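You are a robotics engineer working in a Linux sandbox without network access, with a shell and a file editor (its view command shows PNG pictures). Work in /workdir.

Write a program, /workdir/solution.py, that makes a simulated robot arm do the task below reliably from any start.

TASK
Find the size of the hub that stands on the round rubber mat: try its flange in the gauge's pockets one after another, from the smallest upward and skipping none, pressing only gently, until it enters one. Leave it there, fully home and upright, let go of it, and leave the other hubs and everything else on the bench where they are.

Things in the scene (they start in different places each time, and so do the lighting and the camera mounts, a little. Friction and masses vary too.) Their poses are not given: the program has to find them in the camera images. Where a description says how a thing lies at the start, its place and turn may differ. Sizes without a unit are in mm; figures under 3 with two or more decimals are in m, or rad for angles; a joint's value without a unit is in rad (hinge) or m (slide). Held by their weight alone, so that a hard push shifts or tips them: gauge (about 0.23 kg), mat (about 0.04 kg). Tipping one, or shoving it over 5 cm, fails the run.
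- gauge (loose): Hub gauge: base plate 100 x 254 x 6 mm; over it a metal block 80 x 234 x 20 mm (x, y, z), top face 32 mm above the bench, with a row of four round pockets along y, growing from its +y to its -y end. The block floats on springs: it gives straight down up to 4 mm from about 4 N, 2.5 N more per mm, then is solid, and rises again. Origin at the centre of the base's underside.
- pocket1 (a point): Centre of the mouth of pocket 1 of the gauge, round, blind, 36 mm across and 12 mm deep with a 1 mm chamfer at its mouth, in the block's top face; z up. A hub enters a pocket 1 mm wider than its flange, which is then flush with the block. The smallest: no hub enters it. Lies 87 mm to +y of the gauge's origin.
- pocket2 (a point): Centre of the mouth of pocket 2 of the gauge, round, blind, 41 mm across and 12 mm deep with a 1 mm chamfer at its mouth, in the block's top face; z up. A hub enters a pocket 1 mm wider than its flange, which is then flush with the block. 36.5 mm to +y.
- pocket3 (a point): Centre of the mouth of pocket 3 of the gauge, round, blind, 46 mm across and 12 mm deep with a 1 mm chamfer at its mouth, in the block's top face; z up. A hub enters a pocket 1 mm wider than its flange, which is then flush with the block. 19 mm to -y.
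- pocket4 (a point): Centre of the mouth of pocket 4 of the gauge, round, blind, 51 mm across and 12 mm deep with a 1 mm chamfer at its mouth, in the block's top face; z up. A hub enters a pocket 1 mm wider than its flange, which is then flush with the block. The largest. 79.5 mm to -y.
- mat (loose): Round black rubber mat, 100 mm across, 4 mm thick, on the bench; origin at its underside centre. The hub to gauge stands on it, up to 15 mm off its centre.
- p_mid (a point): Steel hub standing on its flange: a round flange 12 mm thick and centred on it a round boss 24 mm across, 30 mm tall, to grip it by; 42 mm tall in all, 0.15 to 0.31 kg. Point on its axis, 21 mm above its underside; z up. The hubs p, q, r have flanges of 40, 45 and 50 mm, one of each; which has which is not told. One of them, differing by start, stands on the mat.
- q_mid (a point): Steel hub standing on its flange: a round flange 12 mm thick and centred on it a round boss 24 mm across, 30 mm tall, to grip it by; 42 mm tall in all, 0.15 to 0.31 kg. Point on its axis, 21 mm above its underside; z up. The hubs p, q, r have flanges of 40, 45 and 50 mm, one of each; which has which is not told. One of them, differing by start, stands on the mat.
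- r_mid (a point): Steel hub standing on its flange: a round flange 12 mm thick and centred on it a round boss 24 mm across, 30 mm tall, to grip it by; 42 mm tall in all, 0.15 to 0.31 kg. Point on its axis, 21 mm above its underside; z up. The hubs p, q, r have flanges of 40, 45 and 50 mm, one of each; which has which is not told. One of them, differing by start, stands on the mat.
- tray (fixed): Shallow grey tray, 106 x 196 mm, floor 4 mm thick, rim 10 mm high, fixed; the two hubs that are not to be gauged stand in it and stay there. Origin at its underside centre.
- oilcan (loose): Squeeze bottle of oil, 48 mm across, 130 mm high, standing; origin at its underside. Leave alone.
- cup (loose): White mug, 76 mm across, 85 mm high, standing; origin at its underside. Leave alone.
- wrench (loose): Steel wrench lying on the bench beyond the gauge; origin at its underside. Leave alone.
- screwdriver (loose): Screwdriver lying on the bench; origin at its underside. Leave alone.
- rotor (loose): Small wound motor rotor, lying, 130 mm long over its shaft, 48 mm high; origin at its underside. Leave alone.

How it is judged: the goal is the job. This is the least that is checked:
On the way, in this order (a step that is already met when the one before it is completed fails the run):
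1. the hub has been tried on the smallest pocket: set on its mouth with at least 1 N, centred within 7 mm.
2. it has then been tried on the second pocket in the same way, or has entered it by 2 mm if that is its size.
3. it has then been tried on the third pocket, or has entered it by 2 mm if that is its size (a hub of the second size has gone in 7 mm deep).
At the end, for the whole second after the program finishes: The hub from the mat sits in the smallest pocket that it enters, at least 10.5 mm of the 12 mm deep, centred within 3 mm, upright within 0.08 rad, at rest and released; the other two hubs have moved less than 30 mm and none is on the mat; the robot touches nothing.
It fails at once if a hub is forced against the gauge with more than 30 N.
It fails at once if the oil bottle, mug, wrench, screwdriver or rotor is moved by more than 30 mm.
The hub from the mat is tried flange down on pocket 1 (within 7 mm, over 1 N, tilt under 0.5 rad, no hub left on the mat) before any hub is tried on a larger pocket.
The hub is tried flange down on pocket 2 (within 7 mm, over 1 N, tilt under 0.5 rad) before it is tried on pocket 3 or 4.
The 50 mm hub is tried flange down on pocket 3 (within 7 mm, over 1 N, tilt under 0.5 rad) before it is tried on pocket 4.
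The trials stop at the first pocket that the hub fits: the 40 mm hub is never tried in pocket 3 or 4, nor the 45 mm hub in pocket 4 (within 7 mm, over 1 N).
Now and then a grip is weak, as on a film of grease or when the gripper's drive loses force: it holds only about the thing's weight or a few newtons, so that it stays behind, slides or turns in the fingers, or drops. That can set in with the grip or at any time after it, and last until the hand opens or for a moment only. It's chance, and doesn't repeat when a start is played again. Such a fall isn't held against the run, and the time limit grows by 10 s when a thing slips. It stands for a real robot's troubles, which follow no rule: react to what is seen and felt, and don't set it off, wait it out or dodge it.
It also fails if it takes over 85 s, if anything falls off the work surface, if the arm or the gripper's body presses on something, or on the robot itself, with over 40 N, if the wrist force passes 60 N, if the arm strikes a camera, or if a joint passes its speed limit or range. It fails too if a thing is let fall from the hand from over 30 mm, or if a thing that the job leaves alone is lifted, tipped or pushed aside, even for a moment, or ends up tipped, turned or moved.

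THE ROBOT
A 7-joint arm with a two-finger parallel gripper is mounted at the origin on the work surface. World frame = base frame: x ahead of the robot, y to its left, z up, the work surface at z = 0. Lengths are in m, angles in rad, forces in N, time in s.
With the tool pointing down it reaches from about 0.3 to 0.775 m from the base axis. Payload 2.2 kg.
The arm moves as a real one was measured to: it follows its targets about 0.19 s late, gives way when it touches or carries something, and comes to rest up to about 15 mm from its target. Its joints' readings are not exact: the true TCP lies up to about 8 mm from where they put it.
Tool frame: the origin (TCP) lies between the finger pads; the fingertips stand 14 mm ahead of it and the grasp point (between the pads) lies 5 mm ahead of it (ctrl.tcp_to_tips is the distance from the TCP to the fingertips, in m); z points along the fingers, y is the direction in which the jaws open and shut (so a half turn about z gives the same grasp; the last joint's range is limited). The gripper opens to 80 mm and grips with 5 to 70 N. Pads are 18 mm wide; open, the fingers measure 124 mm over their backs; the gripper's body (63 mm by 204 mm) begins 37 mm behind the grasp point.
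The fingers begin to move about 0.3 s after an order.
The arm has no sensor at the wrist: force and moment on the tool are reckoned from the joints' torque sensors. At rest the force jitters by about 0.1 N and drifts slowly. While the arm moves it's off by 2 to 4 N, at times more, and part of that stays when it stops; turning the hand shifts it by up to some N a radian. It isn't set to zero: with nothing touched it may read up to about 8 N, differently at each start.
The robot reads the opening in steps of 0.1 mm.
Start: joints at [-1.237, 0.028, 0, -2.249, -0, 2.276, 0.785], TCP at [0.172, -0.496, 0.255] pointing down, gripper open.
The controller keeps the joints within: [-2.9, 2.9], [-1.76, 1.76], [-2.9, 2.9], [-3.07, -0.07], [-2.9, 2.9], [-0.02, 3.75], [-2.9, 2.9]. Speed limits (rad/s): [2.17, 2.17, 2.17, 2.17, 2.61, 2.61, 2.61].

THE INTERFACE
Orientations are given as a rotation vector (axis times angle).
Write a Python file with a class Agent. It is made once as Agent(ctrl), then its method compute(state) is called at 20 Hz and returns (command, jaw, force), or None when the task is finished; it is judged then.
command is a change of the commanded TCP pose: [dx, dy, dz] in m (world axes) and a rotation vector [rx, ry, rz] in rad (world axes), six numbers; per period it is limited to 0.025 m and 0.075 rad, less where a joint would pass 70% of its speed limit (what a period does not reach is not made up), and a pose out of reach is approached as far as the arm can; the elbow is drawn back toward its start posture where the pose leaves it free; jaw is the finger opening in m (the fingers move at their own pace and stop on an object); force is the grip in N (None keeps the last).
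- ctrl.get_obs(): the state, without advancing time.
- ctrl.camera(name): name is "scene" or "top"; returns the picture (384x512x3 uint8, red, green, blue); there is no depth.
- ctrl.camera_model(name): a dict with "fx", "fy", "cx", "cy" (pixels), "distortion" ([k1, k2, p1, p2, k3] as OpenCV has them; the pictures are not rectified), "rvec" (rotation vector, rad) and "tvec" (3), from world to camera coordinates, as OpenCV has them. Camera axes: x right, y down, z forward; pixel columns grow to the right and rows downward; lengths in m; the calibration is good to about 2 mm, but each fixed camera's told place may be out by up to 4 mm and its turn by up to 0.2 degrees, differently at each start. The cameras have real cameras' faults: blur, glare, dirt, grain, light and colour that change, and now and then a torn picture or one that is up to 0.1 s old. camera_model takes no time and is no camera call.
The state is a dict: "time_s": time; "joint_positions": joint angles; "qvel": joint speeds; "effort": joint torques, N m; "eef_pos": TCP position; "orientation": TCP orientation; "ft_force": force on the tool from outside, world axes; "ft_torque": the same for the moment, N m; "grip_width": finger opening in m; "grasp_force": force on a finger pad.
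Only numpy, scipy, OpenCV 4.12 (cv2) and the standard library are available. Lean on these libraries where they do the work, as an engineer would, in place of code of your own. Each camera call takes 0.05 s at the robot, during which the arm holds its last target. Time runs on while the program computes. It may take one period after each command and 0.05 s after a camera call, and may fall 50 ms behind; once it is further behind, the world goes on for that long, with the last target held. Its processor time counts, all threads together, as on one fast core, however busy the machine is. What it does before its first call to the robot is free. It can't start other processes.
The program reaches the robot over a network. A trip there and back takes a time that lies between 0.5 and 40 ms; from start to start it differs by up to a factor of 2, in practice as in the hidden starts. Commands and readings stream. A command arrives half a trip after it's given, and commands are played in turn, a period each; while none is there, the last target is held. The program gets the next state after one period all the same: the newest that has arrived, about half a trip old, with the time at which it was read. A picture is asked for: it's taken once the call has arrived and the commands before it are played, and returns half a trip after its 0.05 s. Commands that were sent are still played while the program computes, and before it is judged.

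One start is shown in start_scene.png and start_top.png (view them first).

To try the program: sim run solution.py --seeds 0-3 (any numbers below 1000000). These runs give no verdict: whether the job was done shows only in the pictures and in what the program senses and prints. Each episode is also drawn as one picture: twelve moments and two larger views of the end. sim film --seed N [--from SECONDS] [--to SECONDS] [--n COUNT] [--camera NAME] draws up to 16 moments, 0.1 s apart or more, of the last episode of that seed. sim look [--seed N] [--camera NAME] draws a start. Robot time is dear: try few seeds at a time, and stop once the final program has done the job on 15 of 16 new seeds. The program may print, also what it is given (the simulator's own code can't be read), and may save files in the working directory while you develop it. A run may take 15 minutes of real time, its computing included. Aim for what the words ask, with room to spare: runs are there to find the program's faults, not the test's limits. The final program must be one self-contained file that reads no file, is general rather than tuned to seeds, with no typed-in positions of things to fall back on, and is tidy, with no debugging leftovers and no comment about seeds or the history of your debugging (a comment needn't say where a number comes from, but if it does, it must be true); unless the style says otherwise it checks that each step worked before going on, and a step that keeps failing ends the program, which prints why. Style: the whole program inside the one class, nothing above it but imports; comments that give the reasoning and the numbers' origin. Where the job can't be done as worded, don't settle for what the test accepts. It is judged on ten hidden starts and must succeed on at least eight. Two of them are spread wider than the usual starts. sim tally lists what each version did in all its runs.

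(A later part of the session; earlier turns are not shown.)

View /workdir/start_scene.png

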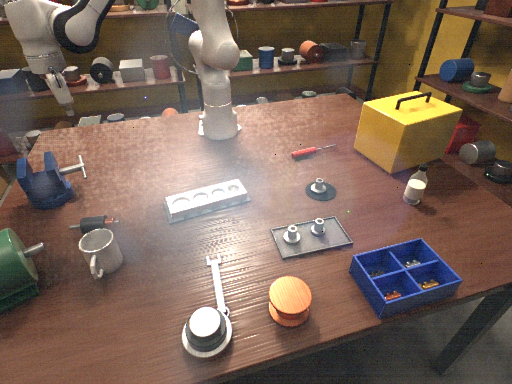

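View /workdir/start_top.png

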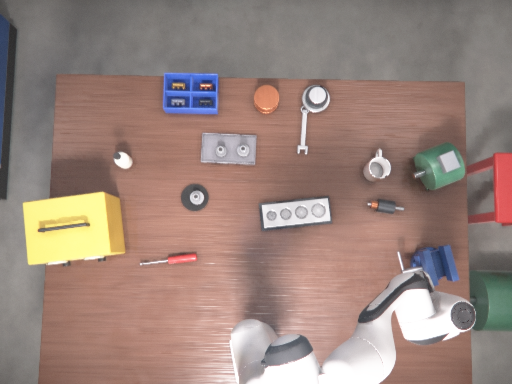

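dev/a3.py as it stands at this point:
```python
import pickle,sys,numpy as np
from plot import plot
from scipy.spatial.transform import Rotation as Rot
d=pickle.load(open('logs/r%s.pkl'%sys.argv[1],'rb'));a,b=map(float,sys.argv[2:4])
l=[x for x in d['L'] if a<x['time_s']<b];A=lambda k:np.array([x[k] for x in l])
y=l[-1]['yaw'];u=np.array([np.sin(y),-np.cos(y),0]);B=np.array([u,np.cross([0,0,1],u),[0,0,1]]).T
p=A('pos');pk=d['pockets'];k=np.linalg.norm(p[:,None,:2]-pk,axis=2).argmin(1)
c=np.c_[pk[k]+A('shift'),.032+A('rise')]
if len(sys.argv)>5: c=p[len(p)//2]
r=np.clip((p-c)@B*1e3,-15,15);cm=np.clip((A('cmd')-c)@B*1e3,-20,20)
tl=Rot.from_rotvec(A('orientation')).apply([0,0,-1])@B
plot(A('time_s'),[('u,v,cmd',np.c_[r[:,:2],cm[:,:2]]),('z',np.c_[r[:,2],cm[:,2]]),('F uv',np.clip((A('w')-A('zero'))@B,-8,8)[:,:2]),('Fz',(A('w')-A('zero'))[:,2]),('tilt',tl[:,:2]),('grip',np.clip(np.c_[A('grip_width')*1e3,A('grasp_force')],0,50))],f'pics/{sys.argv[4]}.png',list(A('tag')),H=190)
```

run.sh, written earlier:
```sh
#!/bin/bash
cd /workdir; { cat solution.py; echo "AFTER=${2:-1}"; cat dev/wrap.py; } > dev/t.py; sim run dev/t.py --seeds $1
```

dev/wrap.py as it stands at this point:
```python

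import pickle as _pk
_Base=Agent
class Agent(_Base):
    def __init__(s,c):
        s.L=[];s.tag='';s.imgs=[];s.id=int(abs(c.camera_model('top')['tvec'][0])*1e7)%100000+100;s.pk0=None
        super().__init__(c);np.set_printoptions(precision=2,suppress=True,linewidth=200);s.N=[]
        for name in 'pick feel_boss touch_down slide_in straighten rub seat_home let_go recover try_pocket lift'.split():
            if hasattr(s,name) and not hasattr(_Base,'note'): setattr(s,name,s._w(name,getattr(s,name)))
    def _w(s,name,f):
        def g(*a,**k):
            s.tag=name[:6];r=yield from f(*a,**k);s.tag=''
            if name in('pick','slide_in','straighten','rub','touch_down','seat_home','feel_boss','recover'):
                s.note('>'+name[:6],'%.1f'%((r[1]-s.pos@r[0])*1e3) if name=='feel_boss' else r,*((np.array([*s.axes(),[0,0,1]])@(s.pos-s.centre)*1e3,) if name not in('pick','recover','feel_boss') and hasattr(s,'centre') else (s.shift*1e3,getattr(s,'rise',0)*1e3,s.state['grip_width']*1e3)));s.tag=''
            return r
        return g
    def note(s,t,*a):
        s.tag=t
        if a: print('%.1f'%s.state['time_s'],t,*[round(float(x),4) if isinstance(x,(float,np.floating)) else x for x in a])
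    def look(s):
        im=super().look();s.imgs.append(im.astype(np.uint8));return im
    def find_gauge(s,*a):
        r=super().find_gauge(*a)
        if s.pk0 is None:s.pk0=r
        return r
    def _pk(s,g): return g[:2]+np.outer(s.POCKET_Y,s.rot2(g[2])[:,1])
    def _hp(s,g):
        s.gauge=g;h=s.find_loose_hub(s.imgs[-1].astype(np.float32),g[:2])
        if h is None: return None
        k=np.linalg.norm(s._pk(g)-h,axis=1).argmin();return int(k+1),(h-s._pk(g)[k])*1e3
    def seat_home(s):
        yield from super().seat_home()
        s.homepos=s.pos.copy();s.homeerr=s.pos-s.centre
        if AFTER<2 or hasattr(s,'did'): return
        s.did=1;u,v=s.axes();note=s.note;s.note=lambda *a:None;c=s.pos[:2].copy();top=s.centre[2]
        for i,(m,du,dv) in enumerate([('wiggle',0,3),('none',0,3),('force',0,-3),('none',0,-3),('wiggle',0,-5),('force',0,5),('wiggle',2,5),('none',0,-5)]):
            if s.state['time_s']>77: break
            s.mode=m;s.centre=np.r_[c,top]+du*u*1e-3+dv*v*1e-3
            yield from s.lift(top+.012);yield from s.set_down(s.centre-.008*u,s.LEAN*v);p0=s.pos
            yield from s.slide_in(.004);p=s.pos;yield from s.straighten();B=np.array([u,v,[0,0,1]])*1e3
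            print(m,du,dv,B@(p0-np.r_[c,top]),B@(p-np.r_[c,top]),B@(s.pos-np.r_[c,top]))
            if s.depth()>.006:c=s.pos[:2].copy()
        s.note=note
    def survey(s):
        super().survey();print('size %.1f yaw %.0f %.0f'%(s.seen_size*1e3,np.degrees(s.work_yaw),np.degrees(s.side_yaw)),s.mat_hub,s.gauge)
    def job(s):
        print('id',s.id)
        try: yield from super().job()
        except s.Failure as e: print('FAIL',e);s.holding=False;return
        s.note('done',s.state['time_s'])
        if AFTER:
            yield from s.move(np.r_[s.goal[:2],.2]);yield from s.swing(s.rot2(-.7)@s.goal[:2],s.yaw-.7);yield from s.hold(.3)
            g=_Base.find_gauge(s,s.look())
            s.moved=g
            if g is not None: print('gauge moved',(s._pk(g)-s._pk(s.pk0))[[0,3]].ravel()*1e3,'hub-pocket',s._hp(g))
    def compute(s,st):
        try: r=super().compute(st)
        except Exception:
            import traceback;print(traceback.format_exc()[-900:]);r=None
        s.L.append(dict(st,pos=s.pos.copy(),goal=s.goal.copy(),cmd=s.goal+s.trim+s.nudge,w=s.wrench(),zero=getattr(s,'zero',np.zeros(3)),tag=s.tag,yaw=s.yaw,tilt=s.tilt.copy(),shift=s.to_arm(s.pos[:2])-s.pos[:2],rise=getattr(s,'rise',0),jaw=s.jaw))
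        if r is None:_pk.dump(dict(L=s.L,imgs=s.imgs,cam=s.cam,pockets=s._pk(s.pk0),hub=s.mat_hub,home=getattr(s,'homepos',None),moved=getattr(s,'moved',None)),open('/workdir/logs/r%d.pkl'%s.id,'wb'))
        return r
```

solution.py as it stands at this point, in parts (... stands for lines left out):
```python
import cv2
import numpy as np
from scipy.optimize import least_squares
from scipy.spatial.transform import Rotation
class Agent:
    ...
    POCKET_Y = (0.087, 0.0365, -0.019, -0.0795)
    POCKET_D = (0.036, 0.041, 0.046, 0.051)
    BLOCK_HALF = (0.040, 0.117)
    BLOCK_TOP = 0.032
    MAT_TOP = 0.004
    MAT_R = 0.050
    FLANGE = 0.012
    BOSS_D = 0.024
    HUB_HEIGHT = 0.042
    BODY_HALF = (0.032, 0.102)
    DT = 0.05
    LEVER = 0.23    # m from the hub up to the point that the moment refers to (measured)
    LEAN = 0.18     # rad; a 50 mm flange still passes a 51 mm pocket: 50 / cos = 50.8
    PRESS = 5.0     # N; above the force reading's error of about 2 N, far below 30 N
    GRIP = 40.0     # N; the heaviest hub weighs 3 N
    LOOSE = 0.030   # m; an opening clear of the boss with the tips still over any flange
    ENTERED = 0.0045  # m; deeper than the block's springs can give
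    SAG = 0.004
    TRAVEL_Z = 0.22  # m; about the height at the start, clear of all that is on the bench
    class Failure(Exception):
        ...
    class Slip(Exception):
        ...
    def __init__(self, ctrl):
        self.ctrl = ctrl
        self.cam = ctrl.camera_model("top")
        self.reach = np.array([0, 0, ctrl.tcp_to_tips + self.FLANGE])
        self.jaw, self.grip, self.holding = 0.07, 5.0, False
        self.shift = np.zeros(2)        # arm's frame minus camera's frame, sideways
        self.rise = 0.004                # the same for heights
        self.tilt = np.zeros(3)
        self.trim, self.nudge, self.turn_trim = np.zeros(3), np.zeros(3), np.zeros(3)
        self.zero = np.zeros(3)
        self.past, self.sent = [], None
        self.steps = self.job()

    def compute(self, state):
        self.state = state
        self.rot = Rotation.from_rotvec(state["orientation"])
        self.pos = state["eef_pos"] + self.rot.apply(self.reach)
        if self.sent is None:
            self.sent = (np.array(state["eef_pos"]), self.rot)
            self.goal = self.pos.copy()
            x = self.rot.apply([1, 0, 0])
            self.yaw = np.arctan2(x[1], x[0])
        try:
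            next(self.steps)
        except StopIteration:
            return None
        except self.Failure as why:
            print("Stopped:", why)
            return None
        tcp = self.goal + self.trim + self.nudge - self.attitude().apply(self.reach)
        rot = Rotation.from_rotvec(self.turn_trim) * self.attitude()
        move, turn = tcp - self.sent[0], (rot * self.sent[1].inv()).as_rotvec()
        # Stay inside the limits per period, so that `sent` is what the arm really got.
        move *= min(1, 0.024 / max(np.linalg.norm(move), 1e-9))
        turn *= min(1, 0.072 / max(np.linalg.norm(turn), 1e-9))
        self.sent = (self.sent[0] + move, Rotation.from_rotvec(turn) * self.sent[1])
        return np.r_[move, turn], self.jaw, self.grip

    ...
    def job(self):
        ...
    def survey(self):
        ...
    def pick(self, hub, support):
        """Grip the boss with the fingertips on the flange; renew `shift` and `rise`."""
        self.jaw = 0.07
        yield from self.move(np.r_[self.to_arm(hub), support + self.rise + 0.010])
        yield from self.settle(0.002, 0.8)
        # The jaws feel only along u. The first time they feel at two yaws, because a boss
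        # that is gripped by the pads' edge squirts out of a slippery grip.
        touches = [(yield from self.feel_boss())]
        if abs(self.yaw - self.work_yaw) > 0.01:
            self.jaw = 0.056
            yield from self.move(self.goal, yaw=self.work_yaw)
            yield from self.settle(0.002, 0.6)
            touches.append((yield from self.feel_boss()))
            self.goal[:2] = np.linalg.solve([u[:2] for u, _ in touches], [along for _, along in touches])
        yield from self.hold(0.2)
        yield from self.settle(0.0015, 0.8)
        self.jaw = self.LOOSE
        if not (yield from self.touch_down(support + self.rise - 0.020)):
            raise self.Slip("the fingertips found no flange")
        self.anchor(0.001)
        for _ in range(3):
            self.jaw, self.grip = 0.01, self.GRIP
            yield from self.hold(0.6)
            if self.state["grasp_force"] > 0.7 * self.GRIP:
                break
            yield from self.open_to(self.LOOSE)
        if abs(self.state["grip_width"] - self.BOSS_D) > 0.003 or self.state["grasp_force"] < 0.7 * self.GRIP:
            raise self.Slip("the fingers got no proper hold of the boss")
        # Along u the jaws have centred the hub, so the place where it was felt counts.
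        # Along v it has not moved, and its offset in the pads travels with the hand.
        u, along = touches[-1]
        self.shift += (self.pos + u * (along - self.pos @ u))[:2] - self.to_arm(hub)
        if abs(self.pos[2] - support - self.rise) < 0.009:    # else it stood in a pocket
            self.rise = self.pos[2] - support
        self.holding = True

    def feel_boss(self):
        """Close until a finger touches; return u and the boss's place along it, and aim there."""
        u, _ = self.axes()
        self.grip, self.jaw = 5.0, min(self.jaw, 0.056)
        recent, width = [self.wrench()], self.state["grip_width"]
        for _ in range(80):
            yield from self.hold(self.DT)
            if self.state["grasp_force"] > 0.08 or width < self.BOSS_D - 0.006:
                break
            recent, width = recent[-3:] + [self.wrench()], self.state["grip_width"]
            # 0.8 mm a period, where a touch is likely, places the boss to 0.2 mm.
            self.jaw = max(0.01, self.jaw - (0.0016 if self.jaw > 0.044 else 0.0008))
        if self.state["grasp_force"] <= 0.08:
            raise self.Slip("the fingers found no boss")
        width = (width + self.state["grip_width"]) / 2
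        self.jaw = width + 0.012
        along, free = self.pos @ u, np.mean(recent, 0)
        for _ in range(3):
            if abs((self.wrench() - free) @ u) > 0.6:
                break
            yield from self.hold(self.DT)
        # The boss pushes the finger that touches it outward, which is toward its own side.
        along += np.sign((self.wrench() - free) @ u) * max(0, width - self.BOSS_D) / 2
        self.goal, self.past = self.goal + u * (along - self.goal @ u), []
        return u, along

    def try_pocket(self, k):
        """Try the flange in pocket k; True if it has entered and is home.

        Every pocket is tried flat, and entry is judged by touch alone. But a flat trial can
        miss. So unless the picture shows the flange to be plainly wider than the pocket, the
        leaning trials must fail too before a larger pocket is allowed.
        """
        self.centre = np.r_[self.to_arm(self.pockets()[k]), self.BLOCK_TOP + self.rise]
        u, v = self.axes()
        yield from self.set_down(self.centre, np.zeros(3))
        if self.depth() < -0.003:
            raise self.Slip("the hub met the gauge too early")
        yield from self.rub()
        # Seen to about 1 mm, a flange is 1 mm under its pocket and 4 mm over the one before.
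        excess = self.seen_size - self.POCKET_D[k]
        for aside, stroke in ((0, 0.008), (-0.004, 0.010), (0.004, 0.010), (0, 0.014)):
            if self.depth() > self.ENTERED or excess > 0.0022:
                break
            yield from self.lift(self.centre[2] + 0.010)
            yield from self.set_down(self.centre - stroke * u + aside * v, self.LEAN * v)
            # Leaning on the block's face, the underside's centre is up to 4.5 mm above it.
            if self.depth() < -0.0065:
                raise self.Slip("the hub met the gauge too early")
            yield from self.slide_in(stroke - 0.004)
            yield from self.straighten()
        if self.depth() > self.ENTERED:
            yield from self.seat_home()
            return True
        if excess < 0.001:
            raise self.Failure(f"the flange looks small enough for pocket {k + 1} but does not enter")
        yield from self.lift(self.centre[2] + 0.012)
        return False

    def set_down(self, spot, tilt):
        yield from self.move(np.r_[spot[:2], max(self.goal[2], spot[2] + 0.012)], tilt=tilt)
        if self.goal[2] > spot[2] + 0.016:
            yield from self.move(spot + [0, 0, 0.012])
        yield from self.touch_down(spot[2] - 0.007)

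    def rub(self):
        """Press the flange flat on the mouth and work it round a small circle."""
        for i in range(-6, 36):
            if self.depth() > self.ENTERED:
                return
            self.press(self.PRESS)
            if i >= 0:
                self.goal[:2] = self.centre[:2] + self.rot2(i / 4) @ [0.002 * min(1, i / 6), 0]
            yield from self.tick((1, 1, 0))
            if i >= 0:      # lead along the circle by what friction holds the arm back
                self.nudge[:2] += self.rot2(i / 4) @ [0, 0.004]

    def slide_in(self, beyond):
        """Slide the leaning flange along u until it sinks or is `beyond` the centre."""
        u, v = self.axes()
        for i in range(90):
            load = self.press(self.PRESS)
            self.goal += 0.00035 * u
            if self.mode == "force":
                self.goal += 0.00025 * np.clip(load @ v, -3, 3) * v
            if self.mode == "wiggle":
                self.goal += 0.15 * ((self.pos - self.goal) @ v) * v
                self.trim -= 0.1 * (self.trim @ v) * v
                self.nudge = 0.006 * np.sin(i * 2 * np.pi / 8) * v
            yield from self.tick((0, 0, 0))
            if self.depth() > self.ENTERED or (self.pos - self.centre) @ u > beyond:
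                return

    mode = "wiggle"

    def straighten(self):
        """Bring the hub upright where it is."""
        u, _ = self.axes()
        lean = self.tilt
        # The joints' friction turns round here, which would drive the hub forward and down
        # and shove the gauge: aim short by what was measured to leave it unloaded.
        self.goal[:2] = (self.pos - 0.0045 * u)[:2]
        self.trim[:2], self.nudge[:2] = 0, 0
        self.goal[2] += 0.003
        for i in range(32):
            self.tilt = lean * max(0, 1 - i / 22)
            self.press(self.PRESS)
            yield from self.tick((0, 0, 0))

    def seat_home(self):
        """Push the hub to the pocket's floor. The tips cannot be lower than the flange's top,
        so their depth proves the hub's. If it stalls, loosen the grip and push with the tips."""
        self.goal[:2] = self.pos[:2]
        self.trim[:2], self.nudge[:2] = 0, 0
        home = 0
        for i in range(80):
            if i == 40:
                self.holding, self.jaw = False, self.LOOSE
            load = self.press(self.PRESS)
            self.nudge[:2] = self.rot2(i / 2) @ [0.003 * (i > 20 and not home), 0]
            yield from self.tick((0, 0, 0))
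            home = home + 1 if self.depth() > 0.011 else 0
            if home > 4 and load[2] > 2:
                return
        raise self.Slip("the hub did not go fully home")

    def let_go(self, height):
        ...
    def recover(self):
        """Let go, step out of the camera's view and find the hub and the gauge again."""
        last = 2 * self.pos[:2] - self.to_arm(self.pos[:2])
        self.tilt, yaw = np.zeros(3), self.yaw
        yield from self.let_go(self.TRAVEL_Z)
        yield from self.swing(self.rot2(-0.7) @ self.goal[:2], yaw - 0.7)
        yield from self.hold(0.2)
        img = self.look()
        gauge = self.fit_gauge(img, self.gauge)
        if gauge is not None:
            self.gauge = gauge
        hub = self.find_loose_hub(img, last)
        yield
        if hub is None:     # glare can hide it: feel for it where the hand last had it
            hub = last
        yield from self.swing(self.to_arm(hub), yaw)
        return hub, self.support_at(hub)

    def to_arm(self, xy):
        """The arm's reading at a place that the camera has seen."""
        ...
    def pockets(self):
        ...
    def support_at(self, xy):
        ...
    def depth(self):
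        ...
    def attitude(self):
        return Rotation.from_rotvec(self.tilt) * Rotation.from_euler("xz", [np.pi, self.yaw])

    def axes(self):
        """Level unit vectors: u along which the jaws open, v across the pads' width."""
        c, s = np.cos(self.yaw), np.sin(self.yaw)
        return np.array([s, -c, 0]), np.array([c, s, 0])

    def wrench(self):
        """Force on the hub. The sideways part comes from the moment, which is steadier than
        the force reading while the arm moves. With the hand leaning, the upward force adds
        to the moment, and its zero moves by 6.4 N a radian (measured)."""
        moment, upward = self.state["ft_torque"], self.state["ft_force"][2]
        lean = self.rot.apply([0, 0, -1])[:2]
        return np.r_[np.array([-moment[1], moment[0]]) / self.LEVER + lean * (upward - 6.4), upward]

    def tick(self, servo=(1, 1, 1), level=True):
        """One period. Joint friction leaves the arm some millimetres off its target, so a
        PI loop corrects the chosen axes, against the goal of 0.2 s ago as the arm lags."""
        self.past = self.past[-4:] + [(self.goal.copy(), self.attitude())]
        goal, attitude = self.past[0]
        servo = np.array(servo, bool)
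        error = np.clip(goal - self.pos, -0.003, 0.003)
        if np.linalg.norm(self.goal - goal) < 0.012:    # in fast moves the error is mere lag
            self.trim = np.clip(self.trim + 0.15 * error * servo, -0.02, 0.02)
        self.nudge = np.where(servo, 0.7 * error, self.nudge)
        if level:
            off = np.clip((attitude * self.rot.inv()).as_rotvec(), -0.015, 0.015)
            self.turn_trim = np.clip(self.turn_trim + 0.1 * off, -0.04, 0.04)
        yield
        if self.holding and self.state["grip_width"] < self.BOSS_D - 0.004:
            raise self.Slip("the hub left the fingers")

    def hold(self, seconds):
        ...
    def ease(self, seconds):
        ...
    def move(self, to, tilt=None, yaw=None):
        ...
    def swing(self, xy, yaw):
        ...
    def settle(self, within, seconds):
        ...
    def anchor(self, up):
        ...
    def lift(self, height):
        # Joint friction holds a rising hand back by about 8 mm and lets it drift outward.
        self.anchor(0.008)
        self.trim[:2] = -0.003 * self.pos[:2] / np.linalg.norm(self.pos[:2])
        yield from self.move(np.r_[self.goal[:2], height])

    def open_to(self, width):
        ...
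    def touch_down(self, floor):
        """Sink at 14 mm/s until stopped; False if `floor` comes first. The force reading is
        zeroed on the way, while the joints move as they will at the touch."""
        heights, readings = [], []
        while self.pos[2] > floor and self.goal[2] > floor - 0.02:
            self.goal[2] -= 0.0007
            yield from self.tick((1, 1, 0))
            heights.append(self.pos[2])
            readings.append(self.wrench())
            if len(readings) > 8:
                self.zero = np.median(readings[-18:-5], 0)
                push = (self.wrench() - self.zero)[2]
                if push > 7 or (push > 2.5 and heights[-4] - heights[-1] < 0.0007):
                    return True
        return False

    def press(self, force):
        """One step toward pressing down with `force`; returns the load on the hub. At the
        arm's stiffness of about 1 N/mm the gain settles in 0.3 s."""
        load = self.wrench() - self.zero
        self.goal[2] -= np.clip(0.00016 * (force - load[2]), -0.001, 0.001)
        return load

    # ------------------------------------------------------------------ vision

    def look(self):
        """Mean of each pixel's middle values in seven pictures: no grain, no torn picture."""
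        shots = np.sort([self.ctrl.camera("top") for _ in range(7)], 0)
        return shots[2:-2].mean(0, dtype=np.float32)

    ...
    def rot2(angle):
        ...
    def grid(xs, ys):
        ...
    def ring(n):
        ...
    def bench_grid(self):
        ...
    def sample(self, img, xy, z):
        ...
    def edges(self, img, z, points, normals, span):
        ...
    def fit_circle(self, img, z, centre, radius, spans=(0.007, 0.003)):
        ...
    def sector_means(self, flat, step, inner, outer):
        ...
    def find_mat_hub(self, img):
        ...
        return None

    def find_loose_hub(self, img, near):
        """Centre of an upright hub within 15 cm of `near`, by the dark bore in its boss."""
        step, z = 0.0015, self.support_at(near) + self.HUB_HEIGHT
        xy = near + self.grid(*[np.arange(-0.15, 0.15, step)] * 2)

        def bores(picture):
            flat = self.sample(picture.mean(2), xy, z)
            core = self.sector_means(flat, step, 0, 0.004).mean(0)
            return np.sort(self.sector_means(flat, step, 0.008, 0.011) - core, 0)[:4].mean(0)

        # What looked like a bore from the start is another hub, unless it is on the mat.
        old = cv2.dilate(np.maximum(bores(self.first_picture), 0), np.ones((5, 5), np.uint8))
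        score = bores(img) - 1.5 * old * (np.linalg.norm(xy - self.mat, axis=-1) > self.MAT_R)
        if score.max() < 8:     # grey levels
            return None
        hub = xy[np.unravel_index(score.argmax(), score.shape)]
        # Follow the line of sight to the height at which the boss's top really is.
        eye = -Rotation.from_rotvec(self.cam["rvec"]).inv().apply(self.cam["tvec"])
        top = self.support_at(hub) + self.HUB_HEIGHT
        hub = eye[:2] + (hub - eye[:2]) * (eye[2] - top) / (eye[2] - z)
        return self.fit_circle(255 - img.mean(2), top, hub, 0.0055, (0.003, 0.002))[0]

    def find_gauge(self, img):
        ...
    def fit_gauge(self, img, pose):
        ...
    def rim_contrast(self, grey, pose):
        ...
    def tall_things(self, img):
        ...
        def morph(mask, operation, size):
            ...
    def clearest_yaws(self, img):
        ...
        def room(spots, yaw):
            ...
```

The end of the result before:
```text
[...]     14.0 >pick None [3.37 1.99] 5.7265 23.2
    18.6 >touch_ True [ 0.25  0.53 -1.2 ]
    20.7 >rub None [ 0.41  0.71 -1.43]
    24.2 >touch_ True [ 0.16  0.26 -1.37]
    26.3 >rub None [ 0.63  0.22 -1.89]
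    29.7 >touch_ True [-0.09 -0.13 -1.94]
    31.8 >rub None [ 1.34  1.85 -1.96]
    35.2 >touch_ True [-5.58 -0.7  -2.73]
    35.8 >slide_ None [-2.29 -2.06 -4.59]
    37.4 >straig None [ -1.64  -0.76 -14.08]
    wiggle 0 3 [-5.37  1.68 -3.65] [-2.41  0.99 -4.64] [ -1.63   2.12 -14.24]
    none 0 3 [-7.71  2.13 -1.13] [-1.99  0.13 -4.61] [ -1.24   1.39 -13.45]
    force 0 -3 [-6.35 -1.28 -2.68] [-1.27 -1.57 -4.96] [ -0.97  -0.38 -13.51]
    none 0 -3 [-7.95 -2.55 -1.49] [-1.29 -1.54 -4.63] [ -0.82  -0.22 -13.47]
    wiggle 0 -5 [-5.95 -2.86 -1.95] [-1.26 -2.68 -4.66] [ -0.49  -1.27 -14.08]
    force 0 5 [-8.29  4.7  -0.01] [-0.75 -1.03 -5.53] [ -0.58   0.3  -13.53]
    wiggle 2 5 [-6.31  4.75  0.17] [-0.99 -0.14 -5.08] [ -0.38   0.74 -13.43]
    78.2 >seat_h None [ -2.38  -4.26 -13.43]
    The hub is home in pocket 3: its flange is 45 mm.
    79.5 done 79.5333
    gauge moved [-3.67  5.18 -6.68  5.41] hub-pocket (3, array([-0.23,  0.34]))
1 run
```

```bash
cd /workdir; cat > dev/tl.py <<'E'
import pickle,glob,time,sys,cv2,numpy as np
sys.path.insert(0,'.');from solution import Agent
np.set_printoptions(precision=1,suppress=True,linewidth=200)
class C:
    tcp_to_tips=.0136
    def __init__(s,m,ims):s.m=m;s.ims=ims;s.i=0
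    def camera_model(s,n):return s.m
    def camera(s,n):s.i+=1;return s.ims[s.i%len(s.ims)]
def test(a,img,near,name):
    step=.0015;z=a.support_at(near)+.042;xy=near+a.grid(*[np.arange(-.15,.15,step)]*2)
    out=[]
    flat=a.sample(img.mean(2),xy,z);old=a.sample(a.first_picture.mean(2),xy,z)
    for nw in(4,2):
      for lg in(0,1):
        def b(f):
            f=np.log(f+10)*100 if lg else f
            return np.sort(a.sector_means(f,step,.008,.011)-a.sector_means(f,step,0,.004).mean(0),0)[:nw].mean(0)
        sc=b(flat)-1.5*cv2.dilate(np.maximum(b(old),0),np.ones((5,5),np.uint8))*(np.linalg.norm(xy-a.mat,axis=-1)>.05)
        d=np.linalg.norm(xy-near,axis=-1);out.append((sc[d<.008].max(),sc[d>.012].max()))
    print(name,*[np.array(o) for o in out])
for f in sorted(glob.glob('logs/r*.pkl')):
    d=pickle.load(open(f,'rb'))
    if len(d['imgs'])<2: continue
    a=Agent(C(d['cam'],d['imgs'][:1]));a.survey();img=d['imgs'][-1].astype(np.float32);g=a.fit_gauge(img,a.gauge)
    if g is not None:a.gauge=g
    test(a,img,a.pockets()[int(round((a.seen_size-.0355)/.005))],f)
for f in sorted(glob.glob('data/g*.pkl'))[::2]:
    d=pickle.load(open(f,'rb'));a=Agent(C(d['m']['top'],d['top']));a.survey();test(a,a.first_picture,a.mat_hub,f)
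E
python3 dev/tl.py; python3 dev/a3.py 75262 6 39 a0
```

View /workdir/pics/a0.png

```text
logs/r15243.pkl [20.5 64.4] [20.8 36.2] [27.1 47.7] [24.1 27.4]
logs/r19243.pkl [96.7 29. ] [45.9 20.2] [96.4 25.3] [45.8 16.7]
logs/r31649.pkl [74.1 42.2] [46.5 21. ] [74.6 31.8] [46.4 16.3]
logs/r39653.pkl [92.7 17.2] [55.1 16.9] [89.5 17.2] [53.6 14.7]
logs/r46787.pkl [74.4 49.7] [60.5 37.6] [72.7 23.6] [59.6 16.8]
logs/r56204.pkl [73.5 46.4] [62.5 27.7] [81.7 41.4] [66.7 24.8]
logs/r69615.pkl [98.5 47.6] [52.5 27.9] [97.4 46.6] [52.  23.9]
logs/r75262.pkl [99.1 41.9] [66.5 29.9] [95.1 43.8] [64.5 25.1]
data/g00.pkl [59.4 13.1] [36.1  7.4] [56.6  3.8] [34.6  2.7]
data/g02.pkl [86.6 15.5] [54.5 31. ] [85.  11.3] [53.7 26.6]
data/g15243.pkl [102.4  27. ] [57.6 22.7] [100.9  10.6] [57.  13.1]
data/g19243.pkl [49.2 36.1] [20.6 30.4] [49.1 28.2] [20.6 24.8]
data/g28626.pkl [114.5  23.7] [64.3 12.4] [112.5  20.2] [63.4  9.4]
data/g31649.pkl [80.  12.2] [39.2 10.1] [78.   6.2] [38.4  5.8]
data/g38684.pkl [83.  29.2] [38.2 23. ] [82.8 14.2] [38.1  9.5]
data/g4644.pkl [113.1  17.7] [62.8 24.5] [111.1  11.8] [62.  15.6]
data/g63209.pkl [99.   9.1] [58.6 11.5] [95.2  6.1] [56.9  8.8]
data/g75262.pkl [85.6 22.3] [58.6 34. ] [84.6 16.4] [58.1 27.1]
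```

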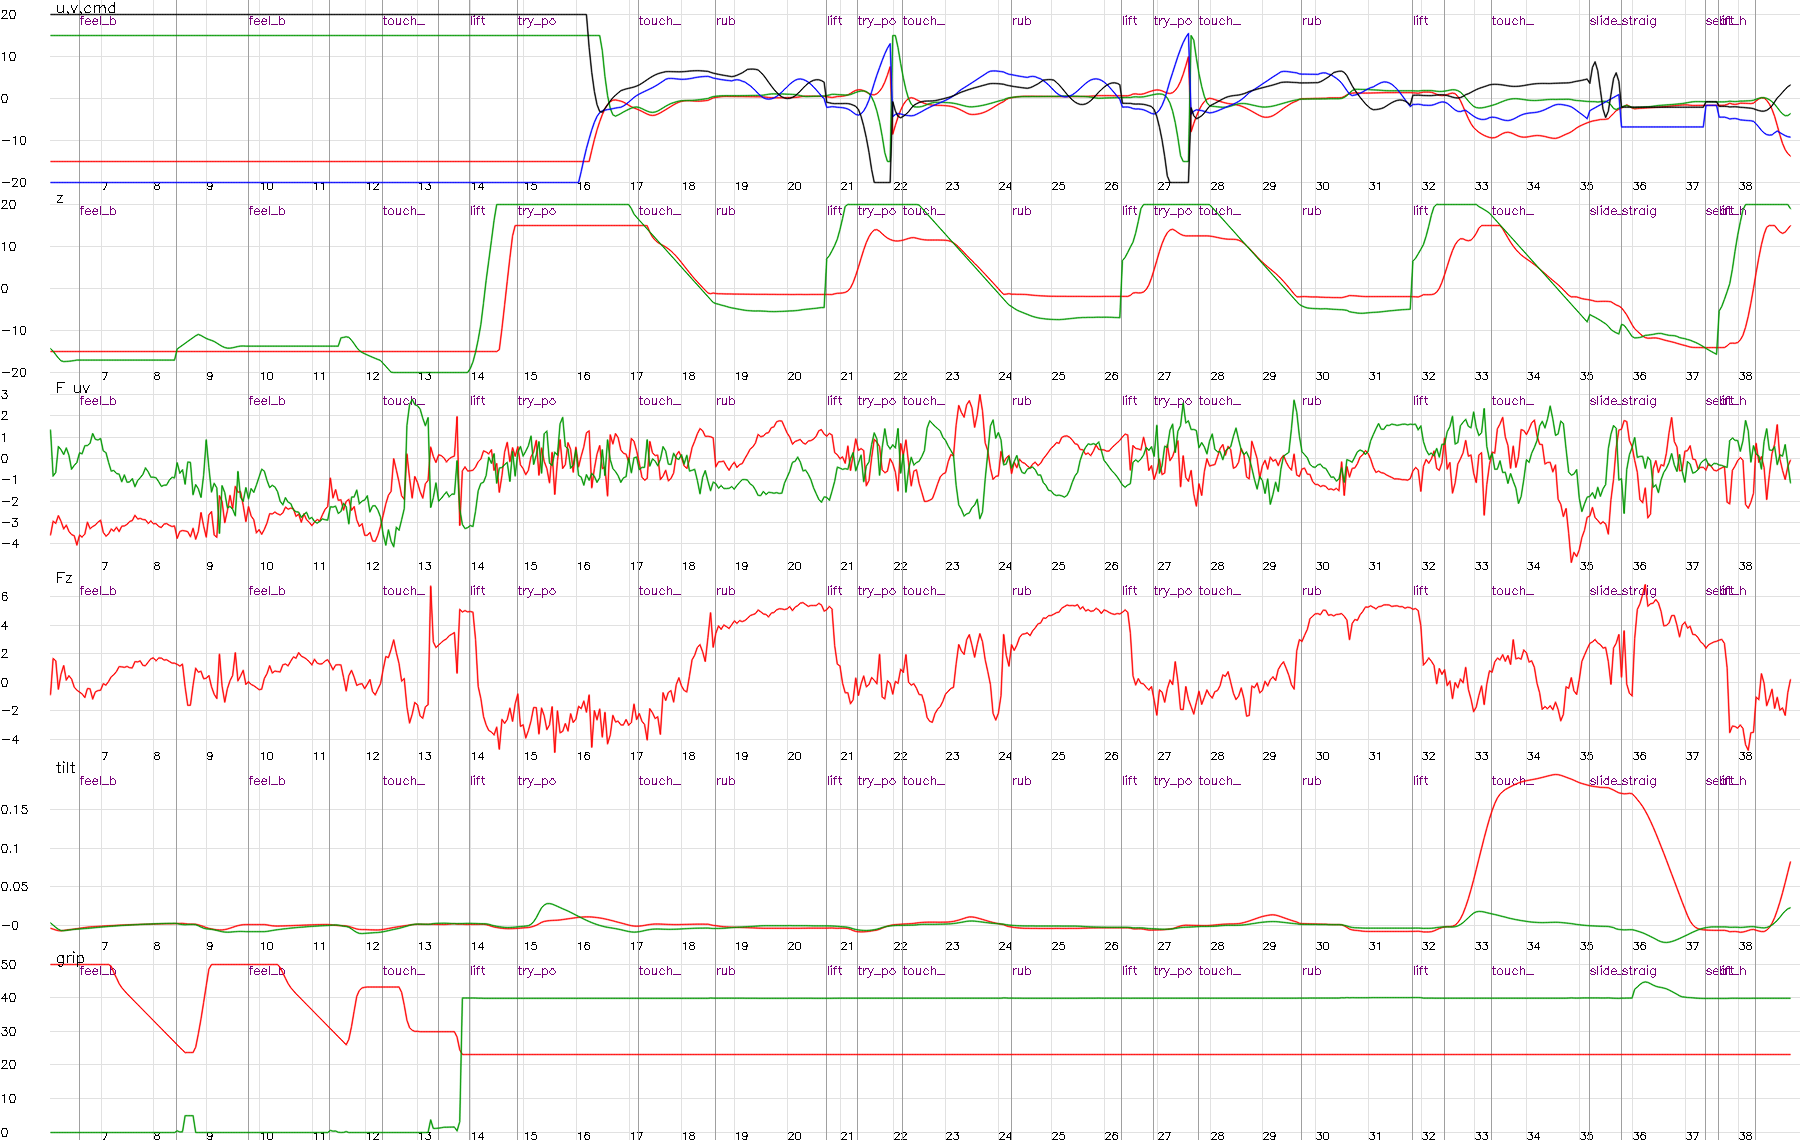

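```bash
cd /workdir; python3 - <<'E'
s=open('solution.py').read()
def R(a,b):
    global s
    assert s.count(a)==1,a
    s=s.replace(a,b)
def between(a,b,new):
    global s
    i=s.index(a);j=s.index(b,i);s=s[:i]+new+s[j:]
between('    def rub(self):','    def straighten(self):','''    def rub(self):
        """Press the flange flat on the mouth and work it round a circle of 2 mm radius."""
        for i in range(-6, 36):
            if self.depth() > self.ENTERED:
                return
            self.press()
            turn, size = self.rot2(i / 4), np.clip(i / 6, 0, 1)
            self.goal[:2] = self.centre[:2] + size * turn @ [0.002, 0]
            # Friction holds the hand back by about 4 mm: lead it along the circle by that.
            yield from self.tick((1, 1, 0), lead=size * turn @ [0, 0.004])

    def slide_in(self, beyond):
        """Slide the leaning flange along u, at 7 mm/s, until it sinks or is `beyond` the
        centre. The arm is soft enough for the rim to steer it sideways."""
        u, _ = self.axes()
        for _ in range(90):
            self.press()
            self.goal += 0.00035 * u
            yield from self.tick((0, 0, 0))
            if self.depth() > self.ENTERED or (self.pos - self.centre) @ u > beyond:
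                return

''')
s=s.replace("self.press(self.PRESS)","self.press()")
between('    def press(self, force):','    # ------------------------------------------------------------------ vision','''    def press(self):
        """One step toward pressing down with PRESS; returns the present force. At the arm's
        stiffness of about 1 N/mm the gain makes a time constant of 0.3 s."""
        push = self.state["ft_force"][2] - self.zero
        self.goal[2] -= np.clip(0.00016 * (self.PRESS - push), -0.001, 0.001)
        return push

''')
R('''            readings.append(self.wrench())
            if len(readings) > 8:
                self.zero = np.median(readings[-18:-5], 0)
                push = (self.wrench() - self.zero)[2]
''','''            readings.append(self.state["ft_force"][2])
            if len(readings) > 8:
                self.zero = np.median(readings[-18:-5])
                push = readings[-1] - self.zero
''')
R("self.zero = np.zeros(3)","self.zero = 0.0                 # upward force read with nothing touched")
between('    def wrench(self):','    def tick(','''    def side_force(self):
        """Force along u on the upright hand. The moment shows it more sharply than the force
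        reading does, and their errors differ, so the two are blended."""
        moment = self.state["ft_torque"]
        by_moment = np.array([-moment[1], moment[0], 0]) / self.LEVER
        return (0.7 * by_moment + 0.3 * self.state["ft_force"]) @ self.axes()[0]

''')
s=s.replace("[self.wrench()]","[self.side_force()]").replace("np.mean(recent, 0)","np.mean(recent)").replace("abs((self.wrench() - free) @ u)","abs(self.side_force() - free)").replace("np.sign((self.wrench() - free) @ u)","np.sign(self.side_force() - free)")
R("def tick(self, servo=(1, 1, 1), level=True):","def tick(self, servo=(1, 1, 1), level=True, lead=(0, 0)):")
R("        if level:\n","        self.lead = np.r_[lead, 0]\n        if level:\n")
R("self.goal + self.trim + self.nudge -","self.goal + self.trim + self.nudge + self.lead -")
R("self.trim, self.nudge, self.turn_trim = np.zeros(3), np.zeros(3), np.zeros(3)","self.trim, self.nudge, self.lead, self.turn_trim = np.zeros((4, 3))")
R('''            load = self.press()
            self.nudge[:2] = self.rot2(i / 2) @ [0.003 * (i > 20 and not home), 0]
            yield from self.tick((0, 0, 0))
            home = home + 1 if self.depth() > 0.011 else 0
            if home > 4 and load[2] > 2:
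''','''            push = self.press()
            jammed = i > 20 and not home
            yield from self.tick((0, 0, 0), lead=self.rot2(i / 2) @ [0.004 * jammed, 0])
            home = home + 1 if self.depth() > 0.0108 else 0
            if home > 4 and push > 3:
''')
R("so their depth proves the hub's. If it stalls, loosen the grip and push with the tips.","so their depth proves the hub's. If it stalls, wiggle it, then loosen the grip too.")
R('''        self.anchor(0.001)
        for _ in range(3):
            self.jaw, self.grip = 0.01, self.GRIP
            yield from self.hold(0.6)
            if self.state["grasp_force"] > 0.7 * self.GRIP:
                break
            yield from self.open_to(self.LOOSE)
        if abs(self.state["grip_width"] - self.BOSS_D) > 0.003 or self.state["grasp_force"] < 0.7 * self.GRIP:
            raise self.Slip("the fingers got no proper hold of the boss")
''','''        self.anchor(0.001)
        yield from self.clamp()
''')
R('''        self.holding = True

    def feel_boss''','''        self.holding = True

    def clamp(self):
        """Close on the boss of a hub that stands on something; again if the grip feels weak."""
        for _ in range(3):
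            yield from self.open_to(self.LOOSE)
            self.jaw, self.grip = 0.01, self.GRIP
            yield from self.hold(0.6)
            if self.grip_is_firm():
                return
        raise self.Slip("the fingers got no firm hold of the boss")

    def grip_is_firm(self):
        return (self.state["grasp_force"] > 0.7 * self.GRIP
                and abs(self.state["grip_width"] - self.BOSS_D) < 0.003)

    def feel_boss''')
R('''        yield from self.rub()
''','''        if self.depth() < self.ENTERED and not self.grip_is_firm():
            yield from self.clamp()
        yield from self.rub()
''')
R('''            if self.depth() < -0.0065:
''','''            if self.depth() < -0.0065:
                yield from self.straighten()
''')
R('''        self.tilt, yaw = np.zeros(3), self.yaw
        yield from self.let_go(self.TRAVEL_Z)
        yield from self.swing(self.rot2(-0.7) @ self.goal[:2], yaw - 0.7)
''','''        yield from self.let_go(self.TRAVEL_Z)
        yield from self.swing(self.rot2(-0.7) @ self.goal[:2], self.yaw - 0.7)
''')
R('''        if hub is None:     # glare can hide it: feel for it where the hand last had it
            hub = last
        yield from self.swing(self.to_arm(hub), yaw)
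''','''        if hub is None:
            # Glare can hide it: feel for it, if the hand last had it where it was set down.
            if np.linalg.norm([self.mat_hub, *self.pockets()] - last, axis=1).min() > 0.012:
                raise self.Failure("the hub has fallen and is not to be seen standing upright")
            hub = last
        yield from self.swing(self.to_arm(hub), self.work_yaw if self.centred else self.side_yaw)
''')
R("        if abs(self.yaw - self.work_yaw) > 0.01:\n","        if not self.centred:\n")
R('''        self.holding = True

    def clamp''','''        self.holding = self.centred = True

    def clamp''')
R("        self.tilt = np.zeros(3)\n        self.trim","        self.centred = False            # whether `shift` has been felt along both axes\n        self.tilt = np.zeros(3)\n        self.trim")
R("yield from self.move(np.r_[self.goal[:2], height])","yield from self.move(np.r_[self.goal[:2], height], tilt=np.zeros(3))")
between('''        def bores(picture):''','''        hub = xy[np.unravel''','''        def core_and_rim(picture):
            flat = self.sample(picture.mean(2), xy, z)
            return self.sector_means(flat, step, 0, 0.004).mean(0), self.sector_means(flat, step, 0.008, 0.011)

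        (core, rim), (old_core, old_rim) = core_and_rim(img), core_and_rim(self.first_picture)
        score = np.sort(rim - core, 0)[:2].mean(0)
        # What looked the same at the start is a glint or another hub, unless it is on the mat.
        gained = score - np.sort(old_rim - old_core, 0)[:2].mean(0)
        score = np.where(np.linalg.norm(xy - self.mat, axis=-1) < self.MAT_R, score, np.minimum(score, gained))
        if score.max() < 35:     # grey levels; bores scored 49 to 113 in trials
            return None
''')
open('solution.py','w').write(s)
w=open('dev/wrap.py').read()
w=w.replace("w=s.wrench(),zero=getattr(s,'zero',np.zeros(3))","w=np.r_[-st['ft_torque'][1]/.23,st['ft_torque'][0]/.23,st['ft_force'][2]],zero=np.r_[0,0,s.zero]").replace("s.goal+s.trim+s.nudge","s.goal+s.trim+s.nudge+s.lead")
w=w.replace("if name in('pick','slide_in','straighten','rub','touch_down','seat_home','feel_boss','recover')","if name in('pick','slide_in','rub','seat_home','feel_boss','recover')")
open('dev/wrap.py','w').write(w)
t=open('dev/tv.py').read()
open('dev/tv.py','w').write(t)
E
grep -n "name in" dev/wrap.py; python3 dev/tv.py | cut -c1-140 2>&1 | tail -40
```

```text
8:        for name in 'pick feel_boss touch_down slide_in straighten rub seat_home let_go recover try_pocket lift'.split():
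13:            if name in('pick','slide_in','rub','seat_home','feel_boss','recover'):
data/g00.pkl 2.39 0.21 [0.45  0.288] 49.6 [ 0.412 -0.155 -0.292] 75.0 [ 0.063 -0.463]
data/g01.pkl 2.24 0.20 [0.423 0.349] 44.9 [ 0.427 -0.036  0.048] 95.0 [-1.248 -0.671]
data/g02.pkl 1.81 0.23 [0.456 0.217] 40.6 [ 0.422 -0.192 -0.244] 75.0 [-0.016  0.151]
data/g03.pkl 1.97 0.23 [0.406 0.346] 40.1 [0.428 0.045 0.271] 105.0 [ 0.585 -0.211]
data/g15243.pkl 2.51 0.24 [0.536 0.227] 45.3 [ 0.556 -0.128 -0.163] 80.0 [-0.843  0.194]
data/g17254.pkl 2.02 0.24 [0.444 0.302] 49.7 [ 0.456 -0.035 -0.262] 75.0 [-0.245 -0.154]
data/g19243.pkl 1.45 0.20 [0.462 0.375] 51.8 [ 0.457 -0.05   0.165] 100.0 [-0.097 -0.61 ]
data/g25751.pkl 1.81 0.16 [0.468 0.231] 50.4 [ 0.498 -0.12  -0.212] 80.0 [ 0.246 -0.225]
data/g28626.pkl 1.45 0.16 [0.488 0.315] 45.1 [ 0.483  0.039 -0.195] 80.0 [-0.463  0.136]
data/g30993.pkl 1.42 0.16 [0.425 0.234] 45.3 [ 0.474 -0.155 -0.079] 85.0 [ 0.729 -0.47 ]
data/g31649.pkl 1.86 0.22 [0.461 0.182] 50.4 [ 0.516 -0.119 -0.131] 80.0 [-0.024 -0.454]
data/g3349.pkl 1.64 0.16 [0.425 0.113] 45.4 [ 0.411 -0.19  -0.096] 85.0 [-0.18   0.316]
data/g38684.pkl 1.56 0.16 [0.525 0.254] 51.2 [ 0.461 -0.098 -0.251] 75.0 [0.461 0.008]
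data/g39653.pkl 1.52 0.20 [0.491 0.211] 39.4 [ 0.501 -0.126 -0.259] 75.0 [1.04  0.605]
data/g4644.pkl 1.72 0.21 [0.483 0.286] 50.5 [ 0.481  0.005 -0.273] 75.0 [-0.585  0.107]
data/g56204.pkl 1.94 0.21 [0.555 0.305] 44.9 [0.509 0.016 0.171] 100.0 [-0.289 -0.188]
data/g63209.pkl 1.67 0.20 [0.452 0.181] 44.9 [ 0.461 -0.206  0.219] 105.0 [-0.292  0.227]
data/g69356.pkl 1.42 0.16 [0.418 0.265] 40.3 [ 0.427 -0.135 -0.281] 75.0 [-0.15  -0.086]
data/g75262.pkl 1.46 0.16 [0.568 0.385] 45.1 [ 0.514 -0.023 -0.069] 65.0 [0.082 0.23 ]
data/g86021.pkl 1.68 0.21 [0.448 0.272] 50.4 [ 0.503 -0.102 -0.143] 80.0 [ 0.445 -0.755]
logs/r15243.pkl [ 0.567 -0.13  -0.154] 45.3 2 [-1.793  0.575]
logs/r19243.pkl [ 0.466 -0.048  0.132] 51.8 3 [-0.416  0.918]
logs/r31649.pkl [ 0.534 -0.116 -0.14 ] 50.4 3 [-0.502  1.597]
logs/r39653.pkl [ 0.503 -0.125 -0.291] 39.4 1 [-0.097  0.384]
logs/r46787.pkl [ 0.418 -0.188 -0.22 ] 40.5 1 [-0.535  0.769]
logs/r56204.pkl [0.518 0.018 0.162] 44.9 2 [-0.429  0.455]
logs/r69615.pkl [0.421 0.047 0.304] 40.1 1 [-0.452 -1.369]
logs/r75262.pkl [ 0.508 -0.018 -0.087] 45.2 2 [-0.2    0.434]
```

```bash
cd /workdir; rm logs/r*.pkl; ./run.sh 10-17 | grep -v -e printed -e drawn -e ' done '
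```

```text
seed 10: ran (44.13 s, 2.12 s of it while the program computed)
  peaks (forces smoothed over 0.04 s; joint_speed as a share of its limit): {'wrist_N': 8.22, 'joint_speed': 0.42}
    id 25751
    size 50.4 yaw 80 30 [0.47 0.23] [ 0.5  -0.12 -0.21]
    8.4 >feel_b 1.3 [0. 0.] 4.0 26.2
    11.6 >feel_b 1.7 [0. 0.] 4.0 27.0
    15.8 >pick None [ 0.84 -1.43] 4.3507 23.2
    22.2 >rub None [ 0.69  1.1  -0.49]
    27.9 >rub None [ 2.55  0.08 -1.05]
    33.2 >rub None [ 0.12  0.29 -0.37]
    36.8 >rub None [ 1.24 -0.06 -5.26]
    37.4 >seat_h None [  1.36   0.21 -11.8 ]
    The hub is home in pocket 4: its flange is 50 mm.
    gauge moved [ 0.12  0.03 -0.02  0.06] hub-pocket (4, array([-0.52,  1.31]))
seed 11: ran (32.43 s, 3.16 s of it while the program computed)
  peaks (forces smoothed over 0.04 s; joint_speed as a share of its limit): {'wrist_N': 6.23, 'joint_speed': 0.42}
    id 69356
    size 40.3 yaw 75 25 [0.42 0.26] [ 0.43 -0.13 -0.28]
    8.1 >feel_b 2.0 [0. 0.] 4.0 27.7
    10.6 >feel_b 6.0 [0. 0.] 4.0 35.7
    13.6 >pick None [7.28 0.22] 3.9926 23.2
    20.2 >rub None [ 0.9   1.22 -0.87]
    24.0 >rub None [ 0.33 -0.6  -5.24]
    24.5 >seat_h None [ -0.06  -0.2  -12.48]
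    The hub is home in pocket 2: its flange is 40 mm.
    gauge moved [0.15 0.76 0.1  0.77] hub-pocket (2, array([-0.04,  0.62]))
seed 12: ran (39.0 s, 2.37 s of it while the program computed)
  peaks (forces smoothed over 0.04 s; joint_speed as a share of its limit): {'wrist_N': 5.35, 'joint_speed': 0.42}
    id 28626
    size 45.1 yaw 80 30 [0.49 0.31] [ 0.48  0.04 -0.2 ]
    8.7 >feel_b 1.3 [0. 0.] 4.0 26.2
    12.2 >feel_b -0.2 [0. 0.] 4.0 23.9
    15.4 >pick None [-1.23 -5.52] 4.7664 23.2
    22.0 >rub None [ 0.69  0.73 -1.62]
    27.8 >rub None [ 0.56  0.44 -1.62]
    31.5 >rub None [ 0.8   0.12 -4.84]
    32.1 >seat_h None [ -0.57  -0.27 -12.86]
    The hub is home in pocket 3: its flange is 45 mm.
    gauge moved [-1.04  0.13 -1.58  0.24] hub-pocket (3, array([-1.2 , -0.11]))
seed 13: ran (42.13 s, 2.55 s of it while the program computed)
  peaks (forces smoothed over 0.04 s; joint_speed as a share of its limit): {'wrist_N': 7.35, 'joint_speed': 0.42}
    id 86021
    size 50.4 yaw 80 30 [0.45 0.27] [ 0.5  -0.1  -0.14]
    8.6 >feel_b 0.9 [0. 0.] 4.0 25.3
    11.8 >feel_b -0.9 [0. 0.] 4.0 25.3
    13.6 >pick None [-2.71 -3.98] 12.9383 23.2
    20.0 >rub None [ 0.61  1.06 -0.6 ]
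    25.5 >rub None [ 0.59 -0.15 -0.9 ]
    30.8 >rub None [ 1.09  0.48 -2.46]
    34.3 >rub None [ 0.79  0.03 -7.55]
    35.0 >seat_h None [  0.29   0.45 -11.89]
    The hub is home in pocket 4: its flange is 50 mm.
    gauge moved [-0.03  0.01  0.01  0.  ] hub-pocket (4, array([-0.83,  1.37]))
seed 14: ran (37.61 s, 2.77 s of it while the program computed)
  peaks (forces smoothed over 0.04 s; joint_speed as a share of its limit): {'wrist_N': 6.96, 'joint_speed': 0.42}
    id 63209
    size 44.9 yaw 105 55 [0.45 0.18] [ 0.46 -0.21  0.22]
    8.2 >feel_b 4.3 [0. 0.] 4.0 31.7
    11.3 >feel_b 1.6 [0. 0.] 4.0 26.9
    14.5 >pick None [ 4.05 -3.31] 4.0932 23.2
    21.0 >rub None [ 1.27  0.64 -0.24]
    26.4 >rub None [ 0.35  0.26 -0.98]
    30.0 >rub None [-0.09 -1.44 -5.2 ]
    30.6 >seat_h None [ -0.56  -0.82 -11.46]
    The hub is home in pocket 3: its flange is 45 mm.
    gauge moved [0.22 0.03 0.51 0.09] hub-pocket (3, array([-1.35,  1.7 ]))
seed 15: ran (44.43 s, 2.79 s of it while the program computed)
  peaks (forces smoothed over 0.04 s; joint_speed as a share of its limit): {'wrist_N': 6.05, 'joint_speed': 0.42}
    id 4644
    size 50.5 yaw 75 25 [0.48 0.29] [ 0.48  0.01 -0.27]
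    8.5 >feel_b 4.5 [0. 0.] 4.0 32.6
    11.5 >feel_b 3.3 [0. 0.] 4.0 30.2
    15.4 >pick None [ 3.59 -3.76] 4.7343 23.2
    21.9 >rub None [ 0.55  0.93 -1.01]
    27.5 >rub None [ 0.4   1.06 -0.98]
    33.0 >rub None [ 0.54  0.42 -1.21]
    36.9 >rub None [-0.4   0.02 -7.75]
    37.3 >seat_h None [ -0.44  -0.12 -12.82]
    The hub is home in pocket 4: its flange is 50 mm.
    gauge moved [0.08 0.01 0.01 0.03] hub-pocket (4, array([-1.01,  0.59]))
seed 16: ran (51.69 s, 3.18 s of it while the program computed)
  peaks (forces smoothed over 0.04 s; joint_speed as a share of its limit): {'wrist_N': 9.63, 'joint_speed': 0.42}
    id 3349
    size 45.4 yaw 85 35 [0.43 0.11] [ 0.41 -0.19 -0.1 ]
    8.2 >feel_b -2.5 [0. 0.] 4.0 28.5
    11.0 >feel_b -5.1 [0. 0.] 4.0 30.9
    14.3 >pick None [-7.52 -2.83] 3.4747 22.8
    20.7 >rub None [ 0.59  1.4  -0.55]
    25.9 >rub None [-1.05  1.09 -0.38]
    31.2 >rub None [-0.08  0.71 -0.37]
    35.8 >slide_ None [ 4.38 -2.17 -1.27]
    42.5 >slide_ None [ 6.11 -3.62 -1.87]
    44.3 >seat_h None [  6.86  -3.33 -11.84]
    The hub is home in pocket 3: its flange is 45 mm.
    gauge moved [-3.11 -1.4  -4.59 -1.25] hub-pocket (3, array([-0.5 ,  1.29]))
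seed 17: ran (44.2 s, 3.03 s of it while the program computed)
  peaks (forces smoothed over 0.04 s; joint_speed as a share of its limit): {'wrist_N': 7.83, 'joint_speed': 0.41}
    id 30993
    size 45.3 yaw 85 35 [0.42 0.23] [ 0.47 -0.15 -0.08]
    8.0 >feel_b 9.3 [0. 0.] 4.0 42.2
    11.1 >feel_b 3.6 [0. 0.] 4.0 30.9
    14.4 >pick None [ 7.34 -5.79] 4.0434 23.2
    20.9 >rub None [ 0.73  1.03 -0.64]
    26.1 >rub None [-0.44  0.66 -0.21]
    31.4 >rub None [ 1.76  0.51 -0.2 ]
    35.2 >slide_ None [-0.59 -2.58 -5.39]
    37.1 >seat_h None [  0.48  -2.29 -11.74]
    The hub is home in pocket 3: its flange is 45 mm.
    gauge moved [ 0.79 -0.3   1.02 -0.32] hub-pocket (3, array([-0.52,  0.69]))
8 run
```

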